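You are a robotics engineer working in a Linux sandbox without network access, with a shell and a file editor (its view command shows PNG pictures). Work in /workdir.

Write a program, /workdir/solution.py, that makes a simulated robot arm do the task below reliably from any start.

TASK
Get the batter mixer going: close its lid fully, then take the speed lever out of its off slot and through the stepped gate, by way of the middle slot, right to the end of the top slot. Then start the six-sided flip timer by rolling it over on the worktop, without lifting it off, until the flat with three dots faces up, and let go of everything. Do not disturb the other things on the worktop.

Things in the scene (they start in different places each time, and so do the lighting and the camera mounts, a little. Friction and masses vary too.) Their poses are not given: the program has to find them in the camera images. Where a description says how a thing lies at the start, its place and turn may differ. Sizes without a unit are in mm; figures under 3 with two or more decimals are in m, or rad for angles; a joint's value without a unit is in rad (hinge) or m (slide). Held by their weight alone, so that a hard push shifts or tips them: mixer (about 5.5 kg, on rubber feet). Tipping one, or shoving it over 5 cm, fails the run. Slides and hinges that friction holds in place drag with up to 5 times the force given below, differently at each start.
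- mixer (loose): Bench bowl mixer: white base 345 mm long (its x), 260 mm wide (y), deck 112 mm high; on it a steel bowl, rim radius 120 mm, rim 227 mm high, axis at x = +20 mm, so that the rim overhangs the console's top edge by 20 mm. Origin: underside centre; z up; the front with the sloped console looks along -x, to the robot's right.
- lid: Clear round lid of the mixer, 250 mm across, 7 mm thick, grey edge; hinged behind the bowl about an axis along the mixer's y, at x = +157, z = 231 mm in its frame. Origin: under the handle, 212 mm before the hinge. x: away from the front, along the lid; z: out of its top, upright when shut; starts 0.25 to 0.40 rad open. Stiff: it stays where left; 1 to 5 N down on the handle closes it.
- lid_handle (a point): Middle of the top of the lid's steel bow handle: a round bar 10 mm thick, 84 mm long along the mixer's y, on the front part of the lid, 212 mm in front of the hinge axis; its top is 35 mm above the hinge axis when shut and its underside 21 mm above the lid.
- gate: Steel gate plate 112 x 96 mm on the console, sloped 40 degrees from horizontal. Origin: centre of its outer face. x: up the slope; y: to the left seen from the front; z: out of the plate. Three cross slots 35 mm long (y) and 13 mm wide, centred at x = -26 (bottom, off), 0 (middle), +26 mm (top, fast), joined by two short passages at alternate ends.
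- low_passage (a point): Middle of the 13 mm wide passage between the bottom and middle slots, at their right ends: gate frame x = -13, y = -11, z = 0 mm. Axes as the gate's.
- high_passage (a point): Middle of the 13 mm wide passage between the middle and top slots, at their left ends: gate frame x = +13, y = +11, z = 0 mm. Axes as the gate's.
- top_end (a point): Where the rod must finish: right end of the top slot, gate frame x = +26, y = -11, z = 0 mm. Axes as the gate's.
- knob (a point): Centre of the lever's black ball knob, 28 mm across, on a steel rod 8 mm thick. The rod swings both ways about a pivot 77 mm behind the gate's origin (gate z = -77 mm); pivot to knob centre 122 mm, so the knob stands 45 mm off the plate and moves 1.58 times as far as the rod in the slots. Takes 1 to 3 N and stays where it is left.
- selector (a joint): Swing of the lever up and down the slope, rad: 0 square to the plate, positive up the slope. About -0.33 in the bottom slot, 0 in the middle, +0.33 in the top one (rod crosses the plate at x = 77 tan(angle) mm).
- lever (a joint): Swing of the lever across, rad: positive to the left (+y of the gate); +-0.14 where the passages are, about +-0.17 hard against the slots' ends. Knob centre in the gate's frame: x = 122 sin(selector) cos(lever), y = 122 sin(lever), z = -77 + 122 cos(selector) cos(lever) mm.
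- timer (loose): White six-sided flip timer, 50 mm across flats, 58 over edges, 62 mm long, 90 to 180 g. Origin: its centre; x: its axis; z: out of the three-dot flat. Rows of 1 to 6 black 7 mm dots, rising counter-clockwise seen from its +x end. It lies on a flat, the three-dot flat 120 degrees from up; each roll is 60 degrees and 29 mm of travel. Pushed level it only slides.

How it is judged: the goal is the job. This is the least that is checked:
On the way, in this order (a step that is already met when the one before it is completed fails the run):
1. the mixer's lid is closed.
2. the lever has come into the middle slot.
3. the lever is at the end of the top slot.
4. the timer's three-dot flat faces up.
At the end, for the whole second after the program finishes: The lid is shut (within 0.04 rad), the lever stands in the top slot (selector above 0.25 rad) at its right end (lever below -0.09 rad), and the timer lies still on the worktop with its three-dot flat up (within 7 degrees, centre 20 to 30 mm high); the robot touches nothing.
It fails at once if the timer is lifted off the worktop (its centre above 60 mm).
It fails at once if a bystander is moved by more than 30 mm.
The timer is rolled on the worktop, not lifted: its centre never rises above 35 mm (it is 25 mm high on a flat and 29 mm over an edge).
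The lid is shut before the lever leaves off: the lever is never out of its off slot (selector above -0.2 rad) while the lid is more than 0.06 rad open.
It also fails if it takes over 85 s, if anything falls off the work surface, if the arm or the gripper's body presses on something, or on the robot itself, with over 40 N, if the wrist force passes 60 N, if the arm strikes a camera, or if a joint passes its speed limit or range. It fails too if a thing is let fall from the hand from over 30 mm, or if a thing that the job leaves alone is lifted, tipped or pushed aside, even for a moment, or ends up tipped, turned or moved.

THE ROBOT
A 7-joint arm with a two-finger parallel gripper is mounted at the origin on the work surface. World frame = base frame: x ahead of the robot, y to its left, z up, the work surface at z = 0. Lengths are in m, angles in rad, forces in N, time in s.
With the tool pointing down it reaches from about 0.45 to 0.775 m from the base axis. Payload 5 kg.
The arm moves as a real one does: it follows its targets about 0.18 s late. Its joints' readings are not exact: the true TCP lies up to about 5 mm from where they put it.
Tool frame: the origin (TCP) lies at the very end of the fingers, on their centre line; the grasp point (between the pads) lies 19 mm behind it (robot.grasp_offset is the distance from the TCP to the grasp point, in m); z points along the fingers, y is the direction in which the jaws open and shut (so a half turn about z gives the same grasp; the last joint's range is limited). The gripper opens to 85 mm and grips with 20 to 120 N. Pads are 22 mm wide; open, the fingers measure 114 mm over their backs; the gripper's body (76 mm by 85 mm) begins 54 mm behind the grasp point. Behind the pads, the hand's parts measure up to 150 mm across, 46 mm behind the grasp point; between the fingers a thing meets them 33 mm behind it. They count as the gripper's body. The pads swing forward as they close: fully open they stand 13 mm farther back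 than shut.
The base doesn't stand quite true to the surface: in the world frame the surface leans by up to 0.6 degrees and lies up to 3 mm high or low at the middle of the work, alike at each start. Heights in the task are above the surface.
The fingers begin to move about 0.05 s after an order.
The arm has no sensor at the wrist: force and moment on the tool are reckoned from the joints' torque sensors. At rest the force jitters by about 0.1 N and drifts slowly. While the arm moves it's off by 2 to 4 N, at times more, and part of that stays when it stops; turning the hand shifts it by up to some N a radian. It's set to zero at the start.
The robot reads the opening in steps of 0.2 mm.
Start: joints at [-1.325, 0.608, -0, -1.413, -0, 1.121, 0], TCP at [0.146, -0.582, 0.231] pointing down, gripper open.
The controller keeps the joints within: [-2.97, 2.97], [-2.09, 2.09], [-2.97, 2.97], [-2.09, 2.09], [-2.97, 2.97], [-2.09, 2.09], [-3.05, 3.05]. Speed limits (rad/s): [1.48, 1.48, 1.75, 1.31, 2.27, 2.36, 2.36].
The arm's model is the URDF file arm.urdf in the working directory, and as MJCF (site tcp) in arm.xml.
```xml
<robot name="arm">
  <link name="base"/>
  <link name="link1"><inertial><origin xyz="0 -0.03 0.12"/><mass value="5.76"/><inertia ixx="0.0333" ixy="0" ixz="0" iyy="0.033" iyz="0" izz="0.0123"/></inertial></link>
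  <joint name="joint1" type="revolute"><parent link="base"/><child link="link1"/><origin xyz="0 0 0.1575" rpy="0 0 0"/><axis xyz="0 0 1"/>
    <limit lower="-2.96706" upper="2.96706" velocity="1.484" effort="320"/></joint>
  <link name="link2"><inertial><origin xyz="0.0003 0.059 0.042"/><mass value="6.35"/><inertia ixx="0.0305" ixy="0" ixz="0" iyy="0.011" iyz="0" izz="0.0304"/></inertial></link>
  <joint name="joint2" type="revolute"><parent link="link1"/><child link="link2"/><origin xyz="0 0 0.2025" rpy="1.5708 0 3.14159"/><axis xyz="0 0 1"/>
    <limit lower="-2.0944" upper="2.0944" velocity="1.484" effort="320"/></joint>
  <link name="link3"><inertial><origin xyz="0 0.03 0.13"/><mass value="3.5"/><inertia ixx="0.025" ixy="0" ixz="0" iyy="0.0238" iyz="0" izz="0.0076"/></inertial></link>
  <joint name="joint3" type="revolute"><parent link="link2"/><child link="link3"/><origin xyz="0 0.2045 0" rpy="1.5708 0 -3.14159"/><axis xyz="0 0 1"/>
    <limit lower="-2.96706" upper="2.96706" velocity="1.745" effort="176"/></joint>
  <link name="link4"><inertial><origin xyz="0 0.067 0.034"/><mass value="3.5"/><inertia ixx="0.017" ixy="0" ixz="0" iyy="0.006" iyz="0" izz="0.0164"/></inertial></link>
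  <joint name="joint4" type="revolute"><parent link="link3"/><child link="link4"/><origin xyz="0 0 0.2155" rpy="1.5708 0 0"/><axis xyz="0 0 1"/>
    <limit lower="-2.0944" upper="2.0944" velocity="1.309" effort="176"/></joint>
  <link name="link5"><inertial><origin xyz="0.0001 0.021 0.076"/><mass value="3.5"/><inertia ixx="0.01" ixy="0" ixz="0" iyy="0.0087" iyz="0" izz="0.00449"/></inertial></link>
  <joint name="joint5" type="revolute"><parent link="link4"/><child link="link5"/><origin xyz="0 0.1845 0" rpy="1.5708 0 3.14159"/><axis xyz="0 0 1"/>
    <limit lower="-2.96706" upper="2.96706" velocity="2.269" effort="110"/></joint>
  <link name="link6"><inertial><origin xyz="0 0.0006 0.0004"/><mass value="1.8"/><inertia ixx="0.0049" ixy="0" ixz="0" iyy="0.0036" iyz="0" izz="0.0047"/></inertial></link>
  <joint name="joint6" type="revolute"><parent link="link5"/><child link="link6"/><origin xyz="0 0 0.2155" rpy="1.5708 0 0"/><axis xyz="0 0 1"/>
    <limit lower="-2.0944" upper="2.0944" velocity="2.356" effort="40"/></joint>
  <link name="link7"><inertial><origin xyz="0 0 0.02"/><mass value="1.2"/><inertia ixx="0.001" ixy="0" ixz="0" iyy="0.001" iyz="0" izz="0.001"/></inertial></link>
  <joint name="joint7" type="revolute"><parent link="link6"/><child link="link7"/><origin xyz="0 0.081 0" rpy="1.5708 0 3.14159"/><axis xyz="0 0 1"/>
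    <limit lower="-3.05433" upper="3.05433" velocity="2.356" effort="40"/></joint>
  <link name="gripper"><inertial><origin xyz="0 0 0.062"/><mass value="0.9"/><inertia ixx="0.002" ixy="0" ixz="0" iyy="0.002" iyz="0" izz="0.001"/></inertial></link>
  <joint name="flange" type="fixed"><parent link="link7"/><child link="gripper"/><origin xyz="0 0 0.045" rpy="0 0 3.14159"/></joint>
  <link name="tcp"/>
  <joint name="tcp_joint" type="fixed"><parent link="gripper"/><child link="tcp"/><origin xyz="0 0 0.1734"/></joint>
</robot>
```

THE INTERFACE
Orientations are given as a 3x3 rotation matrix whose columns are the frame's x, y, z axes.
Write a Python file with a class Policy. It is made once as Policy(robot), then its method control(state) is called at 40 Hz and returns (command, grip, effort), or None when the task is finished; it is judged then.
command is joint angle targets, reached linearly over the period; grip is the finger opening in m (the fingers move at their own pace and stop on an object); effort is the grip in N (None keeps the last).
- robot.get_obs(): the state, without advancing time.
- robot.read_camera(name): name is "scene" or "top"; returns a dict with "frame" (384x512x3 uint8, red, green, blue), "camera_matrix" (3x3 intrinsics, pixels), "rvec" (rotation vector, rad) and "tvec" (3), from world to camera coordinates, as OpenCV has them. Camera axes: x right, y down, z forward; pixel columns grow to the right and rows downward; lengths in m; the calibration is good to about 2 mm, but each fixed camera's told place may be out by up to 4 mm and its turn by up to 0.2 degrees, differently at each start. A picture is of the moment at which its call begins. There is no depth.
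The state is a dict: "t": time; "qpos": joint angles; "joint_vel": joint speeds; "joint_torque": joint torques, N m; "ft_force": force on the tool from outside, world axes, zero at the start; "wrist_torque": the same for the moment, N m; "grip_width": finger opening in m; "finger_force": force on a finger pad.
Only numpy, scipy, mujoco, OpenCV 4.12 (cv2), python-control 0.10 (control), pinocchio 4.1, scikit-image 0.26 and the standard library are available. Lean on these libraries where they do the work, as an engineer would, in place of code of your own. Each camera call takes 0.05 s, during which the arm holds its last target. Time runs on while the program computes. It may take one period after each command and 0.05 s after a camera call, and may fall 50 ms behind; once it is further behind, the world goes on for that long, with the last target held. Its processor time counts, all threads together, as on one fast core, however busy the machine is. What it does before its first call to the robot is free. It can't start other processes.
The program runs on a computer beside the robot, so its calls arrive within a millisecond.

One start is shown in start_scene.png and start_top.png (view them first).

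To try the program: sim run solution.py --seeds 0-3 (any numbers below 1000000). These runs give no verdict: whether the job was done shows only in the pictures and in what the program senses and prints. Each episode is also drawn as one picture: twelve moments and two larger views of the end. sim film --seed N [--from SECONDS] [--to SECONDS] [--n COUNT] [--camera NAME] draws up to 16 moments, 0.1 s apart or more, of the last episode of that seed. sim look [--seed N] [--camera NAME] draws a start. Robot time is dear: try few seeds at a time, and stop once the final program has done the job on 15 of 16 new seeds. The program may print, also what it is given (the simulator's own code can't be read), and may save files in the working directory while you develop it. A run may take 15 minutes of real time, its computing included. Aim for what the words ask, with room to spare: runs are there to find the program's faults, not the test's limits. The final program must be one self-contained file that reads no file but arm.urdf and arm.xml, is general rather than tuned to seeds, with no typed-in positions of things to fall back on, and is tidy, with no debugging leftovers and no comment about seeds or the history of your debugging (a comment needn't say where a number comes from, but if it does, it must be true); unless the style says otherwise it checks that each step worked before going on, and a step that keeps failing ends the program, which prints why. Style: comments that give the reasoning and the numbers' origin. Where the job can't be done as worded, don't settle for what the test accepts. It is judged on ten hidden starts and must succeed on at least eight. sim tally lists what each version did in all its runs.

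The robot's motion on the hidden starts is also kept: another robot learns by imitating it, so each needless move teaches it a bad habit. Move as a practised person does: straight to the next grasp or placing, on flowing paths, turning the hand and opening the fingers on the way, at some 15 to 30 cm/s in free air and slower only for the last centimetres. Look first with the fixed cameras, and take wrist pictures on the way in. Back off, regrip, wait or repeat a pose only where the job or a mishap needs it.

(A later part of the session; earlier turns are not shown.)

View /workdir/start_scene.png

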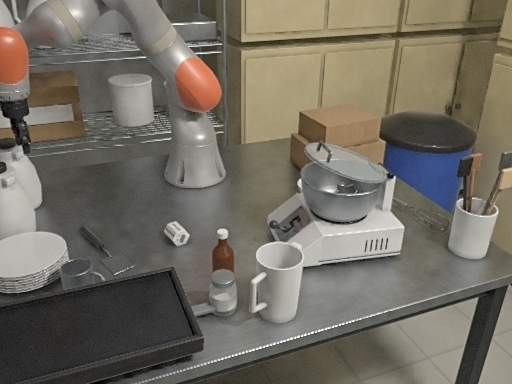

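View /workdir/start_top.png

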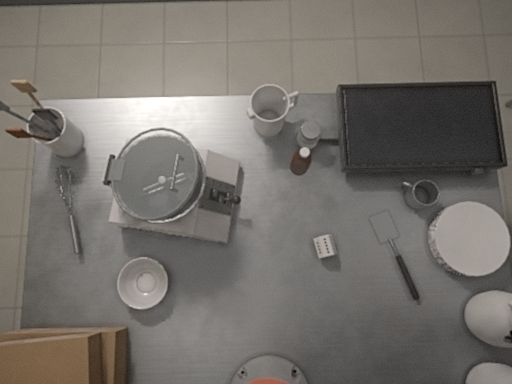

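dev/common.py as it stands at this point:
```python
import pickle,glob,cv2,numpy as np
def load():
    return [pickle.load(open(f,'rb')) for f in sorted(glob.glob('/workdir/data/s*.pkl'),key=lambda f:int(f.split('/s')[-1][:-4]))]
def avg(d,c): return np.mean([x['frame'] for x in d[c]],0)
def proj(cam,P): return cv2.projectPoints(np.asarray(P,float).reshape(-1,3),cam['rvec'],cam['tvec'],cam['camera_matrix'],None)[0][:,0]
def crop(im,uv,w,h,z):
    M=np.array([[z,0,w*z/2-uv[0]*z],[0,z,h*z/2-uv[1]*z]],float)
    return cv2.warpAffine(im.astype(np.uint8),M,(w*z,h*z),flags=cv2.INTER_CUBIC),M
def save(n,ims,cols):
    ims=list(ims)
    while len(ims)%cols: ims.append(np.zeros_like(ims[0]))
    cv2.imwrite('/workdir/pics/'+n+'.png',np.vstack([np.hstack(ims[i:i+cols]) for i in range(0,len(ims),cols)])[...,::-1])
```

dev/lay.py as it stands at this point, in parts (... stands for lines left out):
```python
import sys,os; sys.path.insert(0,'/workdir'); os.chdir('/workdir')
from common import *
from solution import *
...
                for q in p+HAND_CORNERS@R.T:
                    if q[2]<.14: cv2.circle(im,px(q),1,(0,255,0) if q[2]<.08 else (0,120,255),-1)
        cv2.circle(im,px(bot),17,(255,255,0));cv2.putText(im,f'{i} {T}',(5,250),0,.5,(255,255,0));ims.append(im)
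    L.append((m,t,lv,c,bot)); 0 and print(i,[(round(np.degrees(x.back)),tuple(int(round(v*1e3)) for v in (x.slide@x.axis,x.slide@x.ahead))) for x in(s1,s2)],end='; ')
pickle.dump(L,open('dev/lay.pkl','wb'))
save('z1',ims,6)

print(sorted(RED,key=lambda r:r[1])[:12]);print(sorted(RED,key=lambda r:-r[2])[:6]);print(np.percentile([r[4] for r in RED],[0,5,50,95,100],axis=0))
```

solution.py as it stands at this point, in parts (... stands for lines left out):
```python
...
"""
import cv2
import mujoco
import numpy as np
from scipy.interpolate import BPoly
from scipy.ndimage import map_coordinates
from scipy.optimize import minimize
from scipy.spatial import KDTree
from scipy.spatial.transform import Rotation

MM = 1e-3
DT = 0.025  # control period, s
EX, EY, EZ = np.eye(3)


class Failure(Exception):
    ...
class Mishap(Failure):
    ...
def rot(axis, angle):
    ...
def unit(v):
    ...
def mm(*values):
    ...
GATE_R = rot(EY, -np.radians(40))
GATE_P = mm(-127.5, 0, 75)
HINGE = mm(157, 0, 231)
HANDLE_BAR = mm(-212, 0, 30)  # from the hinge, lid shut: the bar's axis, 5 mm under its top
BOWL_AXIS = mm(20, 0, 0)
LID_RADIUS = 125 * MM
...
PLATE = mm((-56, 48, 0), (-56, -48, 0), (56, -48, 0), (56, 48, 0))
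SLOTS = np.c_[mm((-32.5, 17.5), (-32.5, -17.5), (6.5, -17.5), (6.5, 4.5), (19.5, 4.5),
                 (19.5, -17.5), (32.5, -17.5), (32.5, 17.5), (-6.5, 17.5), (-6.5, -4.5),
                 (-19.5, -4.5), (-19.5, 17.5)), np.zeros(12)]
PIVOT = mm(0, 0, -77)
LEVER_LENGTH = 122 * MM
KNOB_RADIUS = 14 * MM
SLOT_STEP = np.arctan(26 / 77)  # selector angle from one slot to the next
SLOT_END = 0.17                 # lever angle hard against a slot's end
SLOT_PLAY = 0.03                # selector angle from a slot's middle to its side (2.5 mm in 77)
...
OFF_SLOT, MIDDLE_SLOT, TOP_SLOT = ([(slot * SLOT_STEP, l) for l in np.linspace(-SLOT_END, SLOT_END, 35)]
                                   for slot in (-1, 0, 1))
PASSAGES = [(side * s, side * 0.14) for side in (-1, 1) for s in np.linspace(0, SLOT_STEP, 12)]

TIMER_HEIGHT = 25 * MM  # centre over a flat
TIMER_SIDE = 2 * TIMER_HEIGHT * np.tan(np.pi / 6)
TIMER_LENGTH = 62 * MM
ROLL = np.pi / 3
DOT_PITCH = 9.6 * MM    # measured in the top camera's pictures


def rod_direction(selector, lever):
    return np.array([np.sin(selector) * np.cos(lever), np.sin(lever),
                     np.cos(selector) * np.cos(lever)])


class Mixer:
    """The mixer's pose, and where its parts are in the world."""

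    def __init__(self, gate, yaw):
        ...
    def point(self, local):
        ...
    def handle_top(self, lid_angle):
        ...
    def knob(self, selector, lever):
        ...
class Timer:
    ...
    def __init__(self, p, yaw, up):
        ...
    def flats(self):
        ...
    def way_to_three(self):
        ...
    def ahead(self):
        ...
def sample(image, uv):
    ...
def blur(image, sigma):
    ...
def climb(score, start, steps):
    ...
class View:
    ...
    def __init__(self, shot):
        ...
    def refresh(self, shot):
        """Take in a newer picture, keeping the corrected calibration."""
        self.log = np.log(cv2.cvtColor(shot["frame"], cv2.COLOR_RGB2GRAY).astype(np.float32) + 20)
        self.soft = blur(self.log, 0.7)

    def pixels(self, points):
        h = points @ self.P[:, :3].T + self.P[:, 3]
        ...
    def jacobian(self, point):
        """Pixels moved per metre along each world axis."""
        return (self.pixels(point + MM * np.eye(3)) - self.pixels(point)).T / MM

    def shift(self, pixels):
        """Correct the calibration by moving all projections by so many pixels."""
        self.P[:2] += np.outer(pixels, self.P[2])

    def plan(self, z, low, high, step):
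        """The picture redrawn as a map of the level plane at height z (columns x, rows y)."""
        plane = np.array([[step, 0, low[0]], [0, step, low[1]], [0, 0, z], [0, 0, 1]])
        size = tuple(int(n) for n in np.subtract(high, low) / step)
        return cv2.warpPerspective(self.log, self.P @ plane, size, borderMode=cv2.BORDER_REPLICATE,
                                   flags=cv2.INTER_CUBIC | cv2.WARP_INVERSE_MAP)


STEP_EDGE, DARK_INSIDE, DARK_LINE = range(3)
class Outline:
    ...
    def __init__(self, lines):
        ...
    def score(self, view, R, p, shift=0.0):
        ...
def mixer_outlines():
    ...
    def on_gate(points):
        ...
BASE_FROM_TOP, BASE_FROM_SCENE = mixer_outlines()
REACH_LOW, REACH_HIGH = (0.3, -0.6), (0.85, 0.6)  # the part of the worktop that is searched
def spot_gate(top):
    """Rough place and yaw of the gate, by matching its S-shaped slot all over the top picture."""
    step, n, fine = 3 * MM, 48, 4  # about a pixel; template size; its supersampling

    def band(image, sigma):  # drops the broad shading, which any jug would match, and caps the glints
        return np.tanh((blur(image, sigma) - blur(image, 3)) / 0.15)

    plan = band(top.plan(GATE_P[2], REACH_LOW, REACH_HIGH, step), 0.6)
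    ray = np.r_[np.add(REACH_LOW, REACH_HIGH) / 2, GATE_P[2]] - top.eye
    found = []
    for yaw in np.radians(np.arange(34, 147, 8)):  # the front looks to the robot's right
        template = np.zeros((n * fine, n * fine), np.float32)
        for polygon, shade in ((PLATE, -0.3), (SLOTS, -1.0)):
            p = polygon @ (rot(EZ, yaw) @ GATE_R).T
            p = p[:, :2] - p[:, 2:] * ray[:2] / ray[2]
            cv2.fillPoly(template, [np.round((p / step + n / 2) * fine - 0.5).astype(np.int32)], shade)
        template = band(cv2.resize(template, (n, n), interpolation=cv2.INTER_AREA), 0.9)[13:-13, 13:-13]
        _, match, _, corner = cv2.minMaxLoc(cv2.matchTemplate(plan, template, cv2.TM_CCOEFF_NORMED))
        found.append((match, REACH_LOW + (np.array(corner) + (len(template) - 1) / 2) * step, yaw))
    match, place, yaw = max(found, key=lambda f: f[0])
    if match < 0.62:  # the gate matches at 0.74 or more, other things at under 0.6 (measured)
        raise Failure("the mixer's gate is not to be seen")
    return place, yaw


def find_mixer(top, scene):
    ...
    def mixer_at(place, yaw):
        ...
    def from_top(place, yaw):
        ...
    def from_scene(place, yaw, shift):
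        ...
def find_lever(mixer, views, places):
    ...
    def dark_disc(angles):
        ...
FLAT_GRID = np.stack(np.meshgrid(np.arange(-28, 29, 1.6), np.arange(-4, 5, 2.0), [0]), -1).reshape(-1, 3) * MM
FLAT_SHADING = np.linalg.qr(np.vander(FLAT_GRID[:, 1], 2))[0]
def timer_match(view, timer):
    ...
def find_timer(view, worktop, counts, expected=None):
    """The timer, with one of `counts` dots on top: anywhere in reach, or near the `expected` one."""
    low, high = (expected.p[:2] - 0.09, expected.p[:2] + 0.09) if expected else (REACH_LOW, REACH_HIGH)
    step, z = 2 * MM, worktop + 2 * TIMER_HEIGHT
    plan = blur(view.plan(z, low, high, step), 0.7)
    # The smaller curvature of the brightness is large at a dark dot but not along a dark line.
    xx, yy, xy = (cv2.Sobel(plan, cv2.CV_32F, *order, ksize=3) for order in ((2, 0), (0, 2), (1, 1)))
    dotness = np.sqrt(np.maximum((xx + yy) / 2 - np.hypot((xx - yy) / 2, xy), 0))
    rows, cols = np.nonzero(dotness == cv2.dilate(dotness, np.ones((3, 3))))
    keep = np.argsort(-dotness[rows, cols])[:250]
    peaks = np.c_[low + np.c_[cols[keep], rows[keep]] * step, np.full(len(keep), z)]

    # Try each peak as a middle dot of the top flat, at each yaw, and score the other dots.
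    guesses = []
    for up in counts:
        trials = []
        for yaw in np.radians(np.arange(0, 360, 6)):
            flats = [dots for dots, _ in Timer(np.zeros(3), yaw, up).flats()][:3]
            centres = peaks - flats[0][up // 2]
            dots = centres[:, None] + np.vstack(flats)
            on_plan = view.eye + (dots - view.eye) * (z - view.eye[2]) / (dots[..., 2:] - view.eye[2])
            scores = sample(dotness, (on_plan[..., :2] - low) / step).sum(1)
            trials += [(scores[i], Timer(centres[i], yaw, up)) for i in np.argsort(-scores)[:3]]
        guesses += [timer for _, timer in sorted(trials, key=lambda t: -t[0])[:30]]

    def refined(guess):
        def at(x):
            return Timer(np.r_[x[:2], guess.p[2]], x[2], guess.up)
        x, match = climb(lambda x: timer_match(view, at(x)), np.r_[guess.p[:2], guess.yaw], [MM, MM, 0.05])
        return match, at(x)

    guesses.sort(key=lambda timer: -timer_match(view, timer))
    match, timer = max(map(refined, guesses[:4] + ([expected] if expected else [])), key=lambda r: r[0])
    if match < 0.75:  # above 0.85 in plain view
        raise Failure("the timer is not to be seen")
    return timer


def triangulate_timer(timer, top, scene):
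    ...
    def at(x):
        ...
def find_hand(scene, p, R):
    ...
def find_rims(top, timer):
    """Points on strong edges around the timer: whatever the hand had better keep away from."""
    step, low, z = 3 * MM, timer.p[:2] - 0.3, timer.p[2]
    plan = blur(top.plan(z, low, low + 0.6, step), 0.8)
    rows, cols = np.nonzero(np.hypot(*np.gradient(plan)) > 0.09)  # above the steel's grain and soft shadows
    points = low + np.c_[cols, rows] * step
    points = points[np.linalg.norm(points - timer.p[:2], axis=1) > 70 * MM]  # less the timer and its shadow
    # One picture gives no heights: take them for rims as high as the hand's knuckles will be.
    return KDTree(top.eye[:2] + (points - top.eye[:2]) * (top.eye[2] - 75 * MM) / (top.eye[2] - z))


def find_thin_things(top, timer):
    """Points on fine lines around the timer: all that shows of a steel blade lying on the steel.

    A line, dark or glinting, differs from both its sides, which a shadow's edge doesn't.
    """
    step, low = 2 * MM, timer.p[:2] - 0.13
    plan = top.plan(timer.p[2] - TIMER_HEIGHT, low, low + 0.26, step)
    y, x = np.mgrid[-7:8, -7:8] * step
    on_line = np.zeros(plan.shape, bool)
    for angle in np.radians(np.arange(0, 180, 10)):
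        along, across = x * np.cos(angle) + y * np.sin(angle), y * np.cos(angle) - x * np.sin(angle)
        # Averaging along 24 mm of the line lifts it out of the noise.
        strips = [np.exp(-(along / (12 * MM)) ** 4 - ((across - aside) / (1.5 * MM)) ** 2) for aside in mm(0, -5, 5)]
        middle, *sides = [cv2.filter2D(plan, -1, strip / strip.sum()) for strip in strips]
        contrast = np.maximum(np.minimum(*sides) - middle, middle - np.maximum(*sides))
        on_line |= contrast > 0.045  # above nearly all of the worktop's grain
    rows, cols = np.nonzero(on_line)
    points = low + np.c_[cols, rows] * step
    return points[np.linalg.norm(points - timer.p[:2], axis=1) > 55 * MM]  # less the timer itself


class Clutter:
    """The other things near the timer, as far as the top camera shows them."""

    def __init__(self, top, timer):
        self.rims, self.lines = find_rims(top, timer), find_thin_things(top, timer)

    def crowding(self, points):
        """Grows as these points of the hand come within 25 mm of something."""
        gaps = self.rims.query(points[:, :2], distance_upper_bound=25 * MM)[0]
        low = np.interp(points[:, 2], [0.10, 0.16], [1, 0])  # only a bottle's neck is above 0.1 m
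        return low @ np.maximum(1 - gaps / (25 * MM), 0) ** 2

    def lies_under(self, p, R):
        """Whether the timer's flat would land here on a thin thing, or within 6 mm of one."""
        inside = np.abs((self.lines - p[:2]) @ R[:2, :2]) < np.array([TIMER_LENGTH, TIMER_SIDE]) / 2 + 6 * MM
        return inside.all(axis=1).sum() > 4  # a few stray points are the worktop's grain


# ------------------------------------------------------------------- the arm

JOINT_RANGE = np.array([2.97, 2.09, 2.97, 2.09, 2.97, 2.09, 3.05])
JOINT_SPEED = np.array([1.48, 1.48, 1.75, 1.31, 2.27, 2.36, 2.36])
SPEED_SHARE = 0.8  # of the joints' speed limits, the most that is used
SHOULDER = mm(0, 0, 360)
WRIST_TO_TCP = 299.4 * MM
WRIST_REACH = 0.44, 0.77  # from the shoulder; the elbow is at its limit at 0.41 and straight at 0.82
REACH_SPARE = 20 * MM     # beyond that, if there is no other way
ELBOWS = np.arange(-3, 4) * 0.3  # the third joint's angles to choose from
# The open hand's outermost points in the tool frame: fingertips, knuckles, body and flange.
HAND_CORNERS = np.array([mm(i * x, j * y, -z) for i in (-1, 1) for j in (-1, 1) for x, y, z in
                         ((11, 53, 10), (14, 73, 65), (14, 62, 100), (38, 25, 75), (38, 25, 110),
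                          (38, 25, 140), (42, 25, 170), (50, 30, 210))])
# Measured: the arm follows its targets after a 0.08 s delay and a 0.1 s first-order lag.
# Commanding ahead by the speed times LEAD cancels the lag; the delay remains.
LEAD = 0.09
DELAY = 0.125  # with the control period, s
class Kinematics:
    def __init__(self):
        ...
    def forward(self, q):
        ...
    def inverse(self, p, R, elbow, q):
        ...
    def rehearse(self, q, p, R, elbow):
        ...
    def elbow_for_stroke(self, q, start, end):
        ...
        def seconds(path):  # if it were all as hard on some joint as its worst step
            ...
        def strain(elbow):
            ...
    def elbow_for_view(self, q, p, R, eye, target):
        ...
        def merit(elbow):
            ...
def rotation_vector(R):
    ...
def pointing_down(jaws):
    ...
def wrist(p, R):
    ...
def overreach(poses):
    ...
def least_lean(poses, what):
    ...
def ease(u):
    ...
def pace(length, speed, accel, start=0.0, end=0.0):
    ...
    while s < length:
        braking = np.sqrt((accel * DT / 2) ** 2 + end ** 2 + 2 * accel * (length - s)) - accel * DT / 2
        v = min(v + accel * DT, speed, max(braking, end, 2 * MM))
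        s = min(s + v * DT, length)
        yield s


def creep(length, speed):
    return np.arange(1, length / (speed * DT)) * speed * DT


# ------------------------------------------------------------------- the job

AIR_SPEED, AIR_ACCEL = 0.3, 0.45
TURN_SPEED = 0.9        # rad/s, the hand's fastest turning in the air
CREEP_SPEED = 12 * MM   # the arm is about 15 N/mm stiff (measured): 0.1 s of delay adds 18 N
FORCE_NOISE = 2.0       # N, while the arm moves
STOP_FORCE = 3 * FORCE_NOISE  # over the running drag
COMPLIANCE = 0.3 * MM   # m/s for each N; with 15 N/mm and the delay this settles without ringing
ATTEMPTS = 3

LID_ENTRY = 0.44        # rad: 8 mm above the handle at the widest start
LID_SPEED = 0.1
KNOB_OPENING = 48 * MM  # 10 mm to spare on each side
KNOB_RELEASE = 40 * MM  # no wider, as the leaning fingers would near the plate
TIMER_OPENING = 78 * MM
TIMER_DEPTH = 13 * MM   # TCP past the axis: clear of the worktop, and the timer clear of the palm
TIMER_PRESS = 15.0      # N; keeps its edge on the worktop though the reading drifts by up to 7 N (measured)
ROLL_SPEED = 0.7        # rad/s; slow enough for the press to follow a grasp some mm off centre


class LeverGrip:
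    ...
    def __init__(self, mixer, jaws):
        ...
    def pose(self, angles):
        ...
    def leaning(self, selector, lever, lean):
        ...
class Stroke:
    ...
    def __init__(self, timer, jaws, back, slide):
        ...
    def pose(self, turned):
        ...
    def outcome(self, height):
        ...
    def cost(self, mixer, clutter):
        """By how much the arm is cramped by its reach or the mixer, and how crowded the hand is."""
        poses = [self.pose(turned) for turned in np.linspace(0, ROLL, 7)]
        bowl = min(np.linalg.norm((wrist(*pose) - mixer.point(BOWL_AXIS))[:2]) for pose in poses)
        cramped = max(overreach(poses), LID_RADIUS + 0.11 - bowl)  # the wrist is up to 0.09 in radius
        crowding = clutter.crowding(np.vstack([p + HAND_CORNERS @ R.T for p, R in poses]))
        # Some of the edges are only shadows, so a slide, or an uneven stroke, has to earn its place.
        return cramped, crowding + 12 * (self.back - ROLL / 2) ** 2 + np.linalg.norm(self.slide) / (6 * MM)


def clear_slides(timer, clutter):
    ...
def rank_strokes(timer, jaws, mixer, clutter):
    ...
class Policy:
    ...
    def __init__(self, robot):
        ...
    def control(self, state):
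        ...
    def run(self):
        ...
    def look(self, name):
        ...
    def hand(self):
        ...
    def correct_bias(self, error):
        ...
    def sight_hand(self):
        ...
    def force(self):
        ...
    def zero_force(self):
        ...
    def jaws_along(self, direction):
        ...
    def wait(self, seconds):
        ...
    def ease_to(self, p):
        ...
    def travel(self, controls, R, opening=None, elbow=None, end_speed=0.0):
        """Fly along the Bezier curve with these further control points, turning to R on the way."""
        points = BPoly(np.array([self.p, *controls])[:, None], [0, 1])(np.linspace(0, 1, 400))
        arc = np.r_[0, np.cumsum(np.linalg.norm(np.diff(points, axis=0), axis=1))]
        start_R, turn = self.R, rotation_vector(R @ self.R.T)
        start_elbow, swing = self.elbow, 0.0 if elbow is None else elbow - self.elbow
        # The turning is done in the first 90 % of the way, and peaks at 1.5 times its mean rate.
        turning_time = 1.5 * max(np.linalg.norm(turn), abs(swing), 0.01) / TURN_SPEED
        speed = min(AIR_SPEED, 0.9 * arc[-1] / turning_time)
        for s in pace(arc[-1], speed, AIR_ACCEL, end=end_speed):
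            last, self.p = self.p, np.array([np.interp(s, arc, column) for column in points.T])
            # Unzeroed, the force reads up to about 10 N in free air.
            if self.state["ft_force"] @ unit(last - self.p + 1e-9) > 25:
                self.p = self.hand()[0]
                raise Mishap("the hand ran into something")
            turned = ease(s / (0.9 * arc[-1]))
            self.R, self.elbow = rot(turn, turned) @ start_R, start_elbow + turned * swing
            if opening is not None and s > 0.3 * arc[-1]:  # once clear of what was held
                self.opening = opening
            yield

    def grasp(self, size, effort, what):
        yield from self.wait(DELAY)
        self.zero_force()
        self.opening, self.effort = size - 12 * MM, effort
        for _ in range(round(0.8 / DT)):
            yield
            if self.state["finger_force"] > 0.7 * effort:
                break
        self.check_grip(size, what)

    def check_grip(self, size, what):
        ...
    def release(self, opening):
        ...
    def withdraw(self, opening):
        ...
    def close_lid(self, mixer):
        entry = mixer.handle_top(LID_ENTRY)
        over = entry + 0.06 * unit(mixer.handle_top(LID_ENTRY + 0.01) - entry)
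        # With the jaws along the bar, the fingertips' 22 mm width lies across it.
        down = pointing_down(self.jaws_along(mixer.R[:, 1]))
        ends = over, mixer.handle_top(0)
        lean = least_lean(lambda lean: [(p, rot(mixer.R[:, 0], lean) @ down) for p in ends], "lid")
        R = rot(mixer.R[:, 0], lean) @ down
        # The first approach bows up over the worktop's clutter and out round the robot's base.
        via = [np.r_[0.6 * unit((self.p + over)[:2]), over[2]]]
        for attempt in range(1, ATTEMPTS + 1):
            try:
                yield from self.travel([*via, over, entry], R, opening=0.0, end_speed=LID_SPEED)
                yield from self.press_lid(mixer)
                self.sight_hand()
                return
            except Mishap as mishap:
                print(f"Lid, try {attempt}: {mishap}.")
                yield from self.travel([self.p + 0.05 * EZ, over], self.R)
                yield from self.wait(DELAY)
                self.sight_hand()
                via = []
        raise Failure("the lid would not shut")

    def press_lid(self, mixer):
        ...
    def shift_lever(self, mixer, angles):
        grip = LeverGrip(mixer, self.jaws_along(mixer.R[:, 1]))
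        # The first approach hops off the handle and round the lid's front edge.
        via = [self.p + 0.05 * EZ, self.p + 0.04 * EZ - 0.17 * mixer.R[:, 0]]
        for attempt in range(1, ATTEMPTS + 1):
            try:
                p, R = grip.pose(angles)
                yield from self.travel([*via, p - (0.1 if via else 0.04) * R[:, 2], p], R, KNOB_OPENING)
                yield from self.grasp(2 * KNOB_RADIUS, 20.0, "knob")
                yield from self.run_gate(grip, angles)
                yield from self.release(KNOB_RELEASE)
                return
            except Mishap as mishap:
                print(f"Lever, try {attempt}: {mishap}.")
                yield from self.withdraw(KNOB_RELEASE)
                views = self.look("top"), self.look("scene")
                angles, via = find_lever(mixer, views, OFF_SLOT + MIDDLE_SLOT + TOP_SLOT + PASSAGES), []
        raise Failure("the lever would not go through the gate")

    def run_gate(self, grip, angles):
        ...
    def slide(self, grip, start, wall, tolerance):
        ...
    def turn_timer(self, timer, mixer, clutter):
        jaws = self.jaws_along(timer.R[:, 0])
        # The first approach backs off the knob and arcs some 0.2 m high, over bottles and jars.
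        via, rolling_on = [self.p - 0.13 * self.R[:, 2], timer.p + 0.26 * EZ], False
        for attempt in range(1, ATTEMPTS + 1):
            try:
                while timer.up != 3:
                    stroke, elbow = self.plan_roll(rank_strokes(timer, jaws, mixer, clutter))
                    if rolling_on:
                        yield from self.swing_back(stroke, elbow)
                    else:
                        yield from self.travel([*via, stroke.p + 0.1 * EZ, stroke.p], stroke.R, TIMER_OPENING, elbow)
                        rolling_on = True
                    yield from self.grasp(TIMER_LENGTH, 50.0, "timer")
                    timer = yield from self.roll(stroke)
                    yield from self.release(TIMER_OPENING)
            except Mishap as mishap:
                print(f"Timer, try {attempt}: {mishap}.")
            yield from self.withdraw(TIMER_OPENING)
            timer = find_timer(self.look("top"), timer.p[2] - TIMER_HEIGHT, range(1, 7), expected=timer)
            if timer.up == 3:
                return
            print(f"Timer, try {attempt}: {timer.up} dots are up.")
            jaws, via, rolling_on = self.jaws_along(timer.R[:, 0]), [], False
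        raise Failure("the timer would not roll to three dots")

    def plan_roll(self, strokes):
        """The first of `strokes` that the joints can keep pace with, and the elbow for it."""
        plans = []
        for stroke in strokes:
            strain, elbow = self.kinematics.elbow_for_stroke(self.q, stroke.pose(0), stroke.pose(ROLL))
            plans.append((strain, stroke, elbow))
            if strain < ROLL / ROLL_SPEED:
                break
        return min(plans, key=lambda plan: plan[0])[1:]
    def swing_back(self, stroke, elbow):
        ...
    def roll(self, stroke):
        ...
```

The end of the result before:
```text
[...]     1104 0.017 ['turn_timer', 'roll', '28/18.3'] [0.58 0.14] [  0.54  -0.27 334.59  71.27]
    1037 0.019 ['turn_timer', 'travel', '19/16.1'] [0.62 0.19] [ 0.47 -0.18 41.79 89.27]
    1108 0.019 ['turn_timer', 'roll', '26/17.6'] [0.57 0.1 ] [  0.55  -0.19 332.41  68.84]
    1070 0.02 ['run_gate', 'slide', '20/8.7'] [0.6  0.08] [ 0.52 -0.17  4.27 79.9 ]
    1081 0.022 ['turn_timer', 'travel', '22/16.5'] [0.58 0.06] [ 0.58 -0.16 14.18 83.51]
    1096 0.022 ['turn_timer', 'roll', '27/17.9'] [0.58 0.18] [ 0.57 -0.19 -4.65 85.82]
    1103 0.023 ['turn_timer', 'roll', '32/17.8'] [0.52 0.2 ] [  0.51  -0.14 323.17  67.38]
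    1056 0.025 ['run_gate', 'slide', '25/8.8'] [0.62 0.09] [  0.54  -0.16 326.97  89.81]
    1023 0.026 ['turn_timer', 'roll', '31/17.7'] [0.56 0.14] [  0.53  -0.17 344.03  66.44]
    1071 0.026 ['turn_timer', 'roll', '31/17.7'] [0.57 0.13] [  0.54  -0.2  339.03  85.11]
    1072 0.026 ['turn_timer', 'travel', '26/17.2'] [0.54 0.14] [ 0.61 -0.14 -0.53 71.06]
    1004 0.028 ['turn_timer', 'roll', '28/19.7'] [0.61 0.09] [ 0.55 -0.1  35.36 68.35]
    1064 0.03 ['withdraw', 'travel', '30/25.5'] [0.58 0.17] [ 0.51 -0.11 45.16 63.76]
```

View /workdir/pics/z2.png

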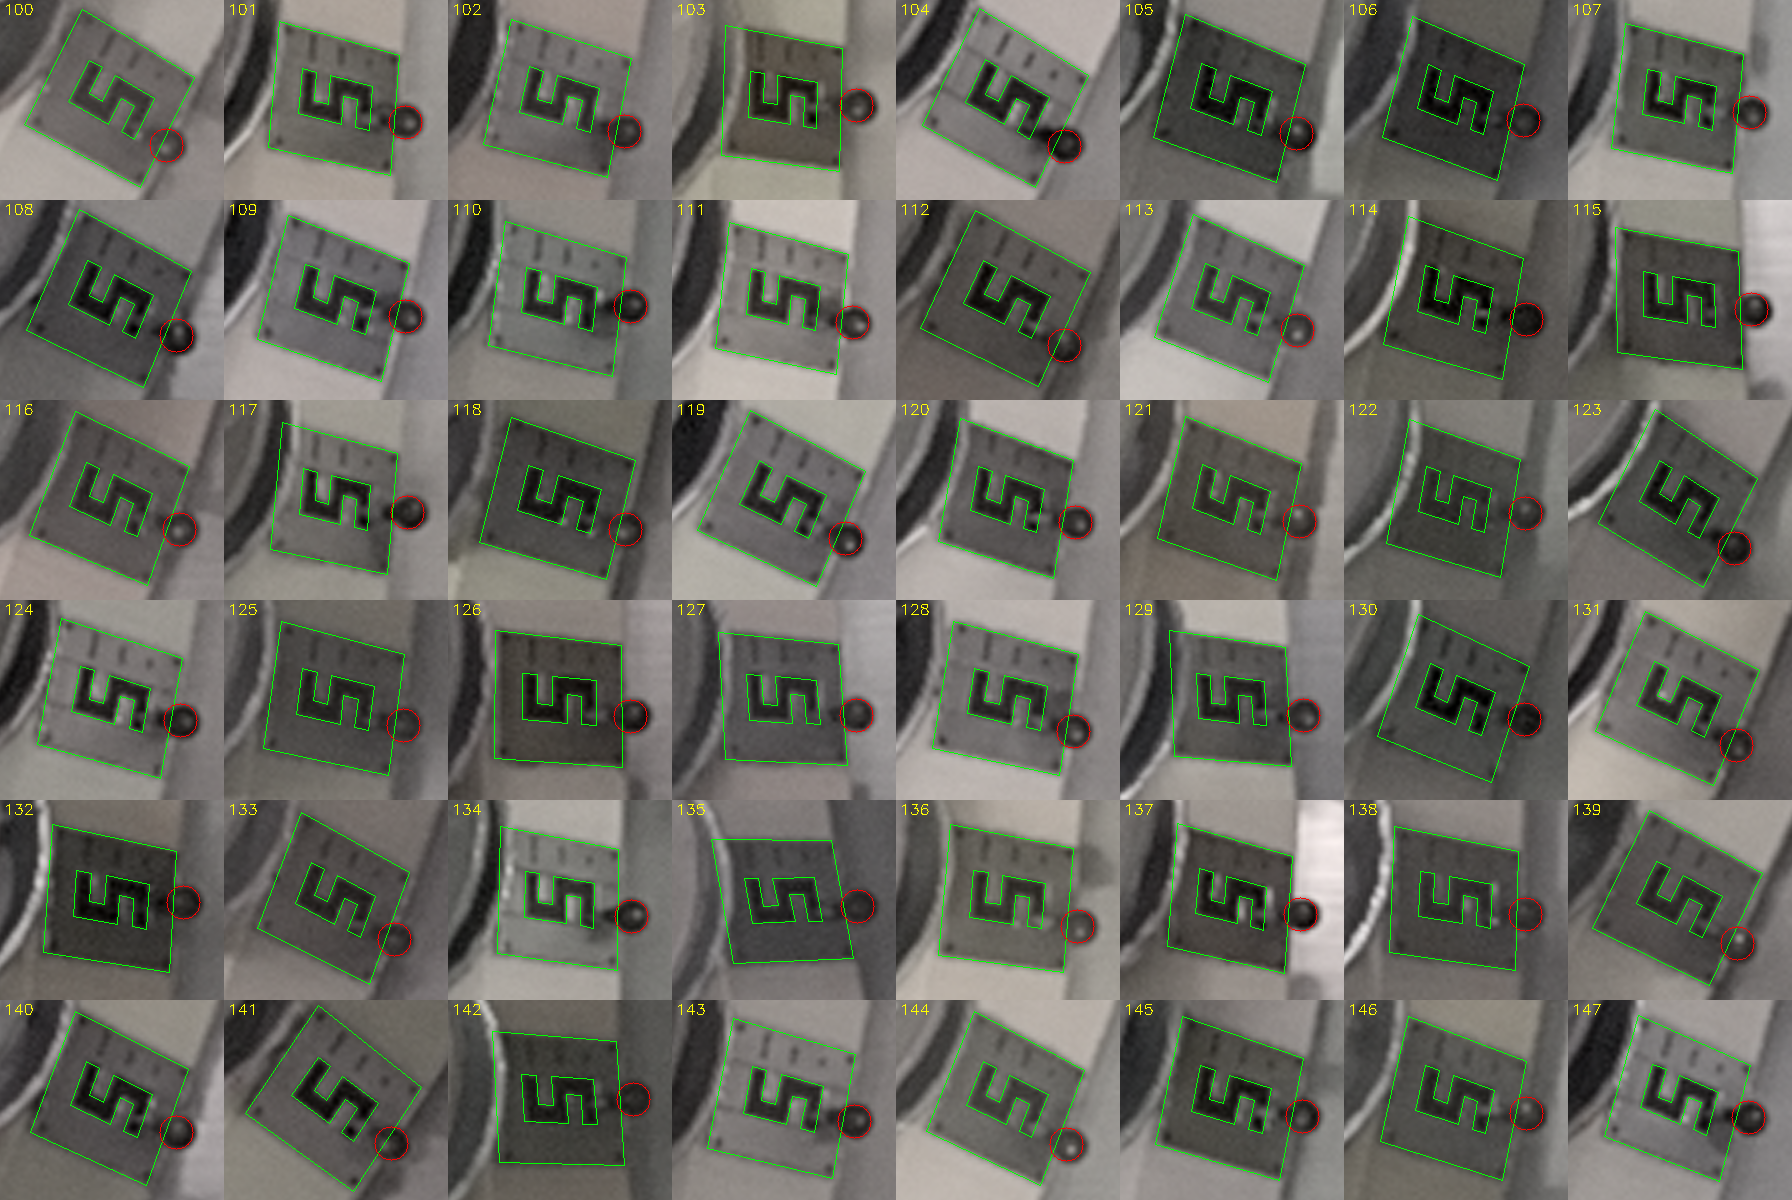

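```bash
cd /workdir/dev && cat > bot2.py <<'E'
import sys,os; sys.path.insert(0,'/workdir'); os.chdir('/workdir')
from common import *
from solution import *
D=load();L=pickle.load(open('dev/lay.pkl','rb'));PL=[]
st=.003;A=np.array([[st,0,.3],[0,st,-.6],[0,0,.05],[0,0,1]])
for d in D:
    top=View(d['top'][0]); PL.append(np.log(cv2.warpPerspective(d['top'][0]['frame'],top.P@A,(183,400),flags=cv2.INTER_LINEAR|cv2.WARP_INVERSE_MAP).astype(np.float32)+20))
for w,s1,s2 in(([1,-1,0],4,15),([1,-.5,-.5],4,15),([1,-1.1,0],4,15),([1,-.6,-.5],4,15),([1,-1.1,0],6,15),([1,-.55,-.5],6,15),([1,-1.05,0],6,20),([1,-1,0],6,20)):
    o=[]
    for p,l in zip(PL,L):
        r=p@np.float32(w); r=blur(r,s1)-blur(r,s2); _,mx,_,c=cv2.minMaxLoc(r); b=np.array([.3,-.6])+np.array(c)*st; cv2.circle(r,c,20,0,-1)
        o.append((mx,r.max(),*(b-l[4])*1e3))
    o=np.array(o); print(w,s1,s2,'true',np.sort(o[:,0])[[0,1,56]].round(3),'false',np.sort(o[:,1])[[56,-1]].round(3),'ratio',np.sort(o[:,0]/o[:,1])[:3].round(1),'dpos',np.percentile(o[:,2:],[0,50,100],axis=0).round().T.tolist())
E
python bot2.py
```

```text
[1, -1, 0] 4 15 true [0.042 0.047 0.108] false [0.015 0.037] ratio [2.4 2.6 2.7] dpos [[-3.0, 7.0, 15.0], [-17.0, -1.0, 12.0]]
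[1, -0.5, -0.5] 4 15 true [0.051 0.058 0.131] false [0.024 0.044] ratio [2.1 2.1 2.1] dpos [[-3.0, 7.0, 15.0], [-19.0, -2.0, 12.0]]
[1, -1.1, 0] 4 15 true [0.075 0.086 0.139] false [0.048 0.081] ratio [1.5 1.6 1.6] dpos [[-3.0, 6.0, 13.0], [-19.0, -2.0, 12.0]]
[1, -0.6, -0.5] 4 15 true [0.084 0.097 0.166] false [0.05  0.084] ratio [1.7 1.7 1.7] dpos [[-3.0, 6.0, 15.0], [-19.0, -3.0, 12.0]]
[1, -1.1, 0] 6 15 true [0.053 0.064 0.104] false [0.034 0.055] ratio [1.6 1.7 1.8] dpos [[-3.0, 2.0, 7.0], [-7.0, -1.0, 6.0]]
[1, -0.55, -0.5] 6 15 true [0.048 0.06  0.107] false [0.023 0.048] ratio [2.  2.2 2.3] dpos [[-3.0, 4.0, 9.0], [-7.0, -1.0, 7.0]]
[1, -1.05, 0] 6 20 true [0.049 0.061 0.104] false [0.024 0.047] ratio [2.1 2.3 2.5] dpos [[-3.0, 2.0, 9.0], [-7.0, -1.0, 7.0]]
[1, -1, 0] 6 20 true [0.035 0.041 0.09 ] false [0.013 0.033] ratio [2.1 2.5 2.5] dpos [[-2.0, 3.0, 9.0], [-7.0, -1.0, 7.0]]
```

```bash
cd /workdir && python - <<'E'
s=open('solution.py').read()
def rep(a,b):
    global s
    assert s.count(a)==1,(a,s.count(a))
    s=s.replace(a,b)
rep("from scipy.spatial import KDTree\n","from scipy.spatial import KDTree\nfrom scipy.spatial.distance import cdist\n")
rep('''DOT_PITCH = 9.6 * MM    # measured in the top camera's pictures
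''','''DOT_PITCH = 9.6 * MM    # measured in the top camera's pictures

# The sauce bottle as a stack of balls, height and radius (measured in the scene camera's pictures).
BOTTLE = mm((25, 28), (50, 28), (75, 28), (100, 28), (130, 18), (160, 18))
''')
rep('''        self.soft = blur(self.log, 0.7)
''','''        self.soft = blur(self.log, 0.7)
        red, green, _ = cv2.split(np.log(shot["frame"].astype(np.float32) + 20))
        self.redness = red - green
''')
rep('''    def plan(self, z, low, high, step):
        """The picture redrawn as a map of the level plane at height z (columns x, rows y)."""
''','''    def plan(self, image, z, low, high, step):
        """One of its images redrawn as a map of the level plane at height z (columns x, rows y)."""
''')
rep("cv2.warpPerspective(self.log,","cv2.warpPerspective(image,")
rep("top.plan(GATE_P[2],","top.plan(top.log, GATE_P[2],")
rep("view.plan(z, low","view.plan(view.log, z, low")
rep("top.plan(z, low","top.plan(top.log, z, low")
rep("top.plan(timer.p[2] - TIMER_HEIGHT,","top.plan(top.log, timer.p[2] - TIMER_HEIGHT,")
rep('''class Clutter:
    """The other things near the timer, as far as the top camera shows them."""

    def __init__(self, top, timer):
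        self.rims, self.lines = find_rims(top, timer), find_thin_things(top, timer)

    def crowding(self, points):
        """Grows as these points of the hand come within 25 mm of something."""
        gaps = self.rims.query(points[:, :2], distance_upper_bound=25 * MM)[0]
        low = np.interp(points[:, 2], [0.10, 0.16], [1, 0])  # only a bottle's neck is above 0.1 m
        return low @ np.maximum(1 - gaps / (25 * MM), 0) ** 2
''','''def find_bottle(top):
    """Where the brown sauce bottle stands, or None. Near the timer, only it reaches up to the wrist."""
    step = 3 * MM
    plan = top.plan(top.redness, 50 * MM, REACH_LOW, REACH_HIGH, step)  # half way up its body
    plan -= blur(plan, 20)  # the tint of the light
    _, peak, _, spot = cv2.minMaxLoc(blur(plan, 6))
    if peak < 0.025:  # 0.035 in the worst glare, usually 0.09 (measured)
        return None
    body = np.argwhere(blur(plan, 2) > 0.7 * peak)[:, ::-1]
    body = body[np.linalg.norm(body - spot, axis=1) * step < 50 * MM]
    return np.r_[REACH_LOW + body.mean(0) * step, 0]


class Clutter:
    """The other things near the timer, as far as the top camera shows them."""

    ROOM = 25 * MM  # wanted around the hand

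    def __init__(self, top, timer):
        self.rims, self.lines, self.bottle = find_rims(top, timer), find_thin_things(top, timer), find_bottle(top)

    def bottle_gap(self, poses):
        """The least gap, up to ROOM, between the bottle and the hand or wrist in these poses."""
        if self.bottle is None:
            return self.ROOM
        centres = np.vstack([p + HAND_BALLS[:, :3] @ R.T for p, R in poses])
        gaps = cdist(centres, self.bottle + np.outer(BOTTLE[:, 0], EZ)) - BOTTLE[:, 1]
        return min(np.min(gaps.min(1) - np.tile(HAND_BALLS[:, 3], len(poses))), self.ROOM)

    def crowding(self, poses):
        """Grows as the hand, in these poses, has less than ROOM around it."""
        corners = np.vstack([p + HAND_CORNERS @ R.T for p, R in poses])
        gaps = np.minimum(self.rims.query(corners[:, :2], distance_upper_bound=self.ROOM)[0], self.ROOM)
        low = np.interp(corners[:, 2], [0.10, 0.16], [1, 0])  # the mug and the jar are about 0.1 m high at most
        # Meeting a rim counts about a dozen corners over a stroke; meeting the bottle is to cost as much.
        return low @ (1 - gaps / self.ROOM) ** 2 + 12 * (1 - self.bottle_gap(poses) / self.ROOM) ** 2
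''')
rep('''                          (38, 25, 140), (42, 25, 170), (50, 30, 210))])
''','''                          (38, 25, 140), (42, 25, 170), (50, 30, 210))])
# The same as balls (centre and radius), from the fingers and knuckles on up to the wrist.
HAND_BALLS = np.array([mm(0, j * y, -z, r) for y, z, r in ((42, 18, 16), (58, 58, 20), (48, 92, 20)) for j in (-1, 1)]
                      + [mm(0, 0, -z, r) for z, r in ((95, 42), (130, 42), (165, 45), (217, 60), (299, 82))])
''')
rep('''        crowding = clutter.crowding(np.vstack([p + HAND_CORNERS @ R.T for p, R in poses]))
        # Some of the edges are only shadows, so a slide, or an uneven stroke, has to earn its place.
        return cramped, crowding + 12 * (self.back - ROLL / 2) ** 2 + np.linalg.norm(self.slide) / (6 * MM)
''','''        # Some of the edges are only shadows, so a slide, or an uneven stroke, has to earn its place.
        oddness = 12 * (self.back - ROLL / 2) ** 2 + np.linalg.norm(self.slide) / (6 * MM)
        return cramped, clutter.crowding(poses) + oddness
''')
rep('''def creep(length, speed):
    return np.arange(1, length / (speed * DT)) * speed * DT
''','''def creep(length, speed):
    return np.arange(1, length / (speed * DT)) * speed * DT


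class Flight:
    """A Bezier curve, on the first 90 % of which the hand turns from start_R to end_R."""

    def __init__(self, controls, start_R, end_R):
        self.points = BPoly(np.array(controls)[:, None], [0, 1])(np.linspace(0, 1, 400))
        self.arc = np.r_[0, np.cumsum(np.linalg.norm(np.diff(self.points, axis=0), axis=1))]
        self.length, self.start_R, self.turn = self.arc[-1], start_R, rotation_vector(end_R @ start_R.T)

    def turned(self, s):
        return ease(s / (0.9 * self.length))

    def pose(self, s):
        p = np.array([np.interp(s, self.arc, column) for column in self.points.T])
        return p, rot(self.turn, self.turned(s)) @ self.start_R
''')
a=s.index("        points = BPoly(np.array([self.p, *controls])"); b=s.index("    def grasp(self")
s=s[:a]+'''        flight = Flight([self.p, *controls], self.R, R)
        start_elbow, swing = self.elbow, 0.0 if elbow is None else elbow - self.elbow
        # The turning peaks at 1.5 times its mean rate.
        turning_time = 1.5 * max(np.linalg.norm(flight.turn), abs(swing), 0.01) / TURN_SPEED
        speed = min(AIR_SPEED, 0.9 * flight.length / turning_time)
        for s in pace(flight.length, speed, AIR_ACCEL, end=end_speed):
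            next_p, next_R = flight.pose(s)
            # Unzeroed, the force reads up to about 10 N in free air.
            if self.state["ft_force"] @ unit(self.p - next_p + 1e-9) > 25:
                self.p = self.hand()[0]
                raise Mishap("the hand ran into something")
            self.p, self.R, self.elbow = next_p, next_R, start_elbow + flight.turned(s) * swing
            if opening is not None and s > 0.3 * flight.length:  # once clear of what was held
                self.opening = opening
            yield

'''+s[b:]
rep('''        jaws = self.jaws_along(timer.R[:, 0])
        # The first approach backs off the knob and arcs some 0.2 m high, over bottles and jars.
        via, rolling_on = [self.p - 0.13 * self.R[:, 2], timer.p + 0.26 * EZ], False
        for attempt in range(1, ATTEMPTS + 1):
            try:
''','''        for attempt in range(1, ATTEMPTS + 1):
            jaws, rolling_on = self.jaws_along(timer.R[:, 0]), False
            try:
''')
rep('''                    else:
                        yield from self.travel([*via, stroke.p + 0.1 * EZ, stroke.p], stroke.R, TIMER_OPENING, elbow)
''','''                    else:
                        descent = [stroke.p + 0.1 * EZ, stroke.p]
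                        route = self.route_from_knob(descent, stroke.R, clutter) if attempt == 1 else descent
                        yield from self.travel(route, stroke.R, TIMER_OPENING, elbow)
''')
rep('''            jaws, via, rolling_on = self.jaws_along(timer.R[:, 0]), [], False
        raise Failure("the timer would not roll to three dots")
''','''        raise Failure("the timer would not roll to three dots")

    def route_from_knob(self, descent, R, clutter):
        """Back off the knob and arc over the jar, bowing towards the robot no more than the bottle needs."""
        def gap(route):
            flight = Flight([self.p, *route], self.R, R)
            return round(clutter.bottle_gap([flight.pose(s) for s in np.linspace(0, flight.length, 25)]) / MM)

        crest, inward = descent[0] + 0.17 * EZ, -unit(descent[0] * [1, 1, 0])
        return max(([self.p - 0.13 * self.R[:, 2], crest + bow * inward, *descent] for bow in (0, 0.05, 0.1, 0.15)), key=gap)
''')
open('solution.py','w').write(s)
E
cd dev; python - <<'E'
s=open('lay.py').read()
import re
s=s.replace("    s1=rank","    old=bot; bot=c.bottle[:2]; DP.append((bot-old)*1e3)\n    s1=rank").replace("L=[];","L=[];DP=[];")
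s=re.sub(r"if i in\(.*\):","if i in SHOW:",s).replace("DP=[];","DP=[];SHOW=eval(sys.argv[1]);PL=[];")
s=s.replace("    L.append(","    PL.append([(round(np.degrees(x.back)),round(x.slide@x.axis*1e3),round(x.slide@x.ahead*1e3)) for x in(s1,s2)])\n    L.append(")
s=s[:s.index("print(sorted(RED")]+"print(np.percentile(DP,[0,50,100],axis=0).round(1)); print('slides',np.mean([any(x[1] or x[2] for x in p) for p in PL]))\n"
open('lay.py','w').write(s)
E
OMP_NUM_THREADS=1 python lay.py "(33,75,90,55,74,45,53,28,73,109,40,59,9,104,37,108,25,50)"; OMP_NUM_THREADS=1 python mock.py real | cut -c1-150
```

View /workdir/pics/z1.png

```text
[[-1.2 -1.2]
 [ 0.6 -0.2]
 [ 2.2  1.5]]
slides 0.25
spd [0.54 0.61 0.71 0.78 0.8 ]
    1050 0.799 (['turn_timer', 'swing_back'], 4) [0.58 0.16] [ 0.56 -0.2  49.13 90.61]
    1065 0.798 (['turn_timer', 'swing_back'], 4) [0.64 0.13] [ 0.48 -0.11 19.12 87.21]
    1043 0.798 (['turn_timer', 'swing_back'], 4) [0.58 0.08] [ 0.54 -0.22 26.23 88.79]
lim [0.05 0.08 0.12 0.32 0.44]
    1034 0.048 (['turn_timer', 'travel'], 3) [0.55 0.22] [ 0.52 -0.24 33.41 85.18]
    1037 0.057 (['turn_timer', 'travel'], 3) [0.62 0.19] [ 0.47 -0.18 41.79 89.27]
    1065 0.067 (['turn_timer', 'travel'], 3) [0.64 0.13] [ 0.48 -0.11 19.12 87.21]
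clr [0.02 0.02 0.02 0.02 0.02]
    1018 0.015 ['slide', '237/13.0'] [0.48 0.12] [  0.56  -0.22 336.59  61.31]
    1011 0.016 ['slide', '216/13.1'] [0.49 0.2 ] [  0.51  -0.16 337.33  73.14]
    1002 0.016 ['slide', '173/12.8'] [0.49 0.07] [  0.47  -0.2  357.85  66.67]
slow [ 0.  0.  0.  7. 33.]
    1065 33 (['turn_timer', 'swing_back'], 4) [0.64 0.13] [ 0.48 -0.11 19.12 87.21]
    1110 19 (['run_gate', 'slide'], 4) [0.6  0.14] [ 0.57 -0.28 30.31 71.6 ]
    1080 13 (['turn_timer', 'swing_back'], 4) [0.53 0.11] [ 0.59 -0.19 39.85 69.4 ]
t [24.47 24.93 25.45 26.07 26.9 ]
    1037 26.9 (['turn_timer', 'swing_back'], 3) [0.62 0.19] [ 0.47 -0.18 41.79 89.27]
    1105 26.65 (['run_gate', 'slide'], 4) [0.58 0.18] [ 0.52 -0.22 12.37 64.54]
    1005 26.4 (['run_gate', 'slide'], 4) [0.53 0.22] [ 0.48 -0.24  5.84 74.53]
pl [0.01 0.01 0.02 0.02 0.02]
    1018 0.007 ['travel', '126/14.6'] [0.48 0.12] [  0.56  -0.22 336.59  61.31]
    1011 0.01 ['travel', '125/14.7'] [0.49 0.2 ] [  0.51  -0.16 337.33  73.14]
    1002 0.01 ['travel', '104/14.3'] [0.49 0.07] [  0.47  -0.2  357.85  66.67]
bot [-0.01  0.02  0.06  0.11  0.16]
    1090 -0.008 ['turn_timer', 'travel', '-8/17.6'] [0.51 0.21] [ 0.58 -0.2  24.02 90.92]
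    1045 0.002 ['turn_timer', 'travel', '2/17.0'] [0.63 0.11] [ 0.59 -0.17 19.22 83.44]
    1073 0.011 ['turn_timer', 'travel', '11/18.0'] [0.61 0.21] [ 0.57 -0.22 30.89 79.56]
    1028 0.011 ['turn_timer', 'travel', '11/17.2'] [0.54 0.2 ] [  0.61  -0.13 359.22  76.1 ]
    1053 0.013 ['turn_timer', 'travel', '13/16.9'] [0.59 0.17] [  0.59  -0.13 351.92  92.19]
    1033 0.018 ['turn_timer', 'roll', '23/17.4'] [0.5  0.13] [  0.55  -0.19 333.36  68.27]
    1075 0.018 ['turn_timer', 'roll', '20/17.9'] [0.59 0.14] [  0.57  -0.25 338.4   83.92]
    1059 0.019 ['turn_timer', 'roll', '19/17.4'] [0.52 0.15] [  0.59  -0.2  356.34  72.49]
    1037 0.019 ['run_gate', 'slide', '19/8.5'] [0.62 0.19] [ 0.47 -0.18 41.79 89.27]
    1070 0.021 ['run_gate', 'slide', '21/8.7'] [0.6  0.08] [ 0.52 -0.17  4.27 79.9 ]
    1081 0.022 ['grasp', 'wait', '22/16.9'] [0.58 0.06] [ 0.58 -0.16 14.18 83.51]
    1096 0.023 ['turn_timer', 'roll', '28/17.9'] [0.58 0.18] [ 0.57 -0.19 -4.65 85.82]
    1108 0.024 ['grasp', 'wait', '30/21.4'] [0.57 0.1 ] [  0.55  -0.19 332.41  68.84]
    1103 0.024 ['turn_timer', 'roll', '32/17.8'] [0.52 0.2 ] [  0.51  -0.14 323.17  67.38]
    1074 0.024 ['turn_timer', 'roll', '29/17.7'] [0.62 0.19] [ 0.59 -0.21 -2.54 85.25]
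    1023 0.024 ['turn_timer', 'roll', '30/17.7'] [0.56 0.14] [  0.53  -0.17 344.03  66.44]
    1056 0.026 ['run_gate', 'slide', '26/8.8'] [0.62 0.09] [  0.54  -0.16 326.97  89.81]
    1071 0.026 ['turn_timer', 'roll', '31/17.7'] [0.57 0.13] [  0.54  -0.2  339.03  85.11]
    1055 0.026 ['grasp', 'wait', '31/21.8'] [0.54 0.2 ] [  0.6   -0.2  341.41  72.58]
    1072 0.027 ['turn_timer', 'travel', '27/17.2'] [0.54 0.14] [ 0.61 -0.14 -0.53 71.06]
    1040 0.027 ['grasp', 'wait', '33/21.6'] [0.56 0.13] [  0.48  -0.22 324.88  58.95]
    1009 0.029 ['turn_timer', 'travel', '29/16.3'] [0.66 0.13] [  0.58  -0.26 349.15  90.36]
    1109 0.029 ['turn_timer', 'roll', '35/17.9'] [0.54 0.15] [  0.49  -0.27 324.1   81.64]
    1004 0.029 ['turn_timer', 'roll', '29/19.7'] [0.61 0.09] [ 0.55 -0.1  35.36 68.35]
    1064 0.03 ['withdraw', 'travel', '30/25.3'] [0.58 0.17] [ 0.51 -0.11 45.16 63.76]
    1022 0.031 ['turn_timer', 'travel', '31/16.3'] [0.61 0.16] [ 0.55 -0.27 10.13 90.97]
```

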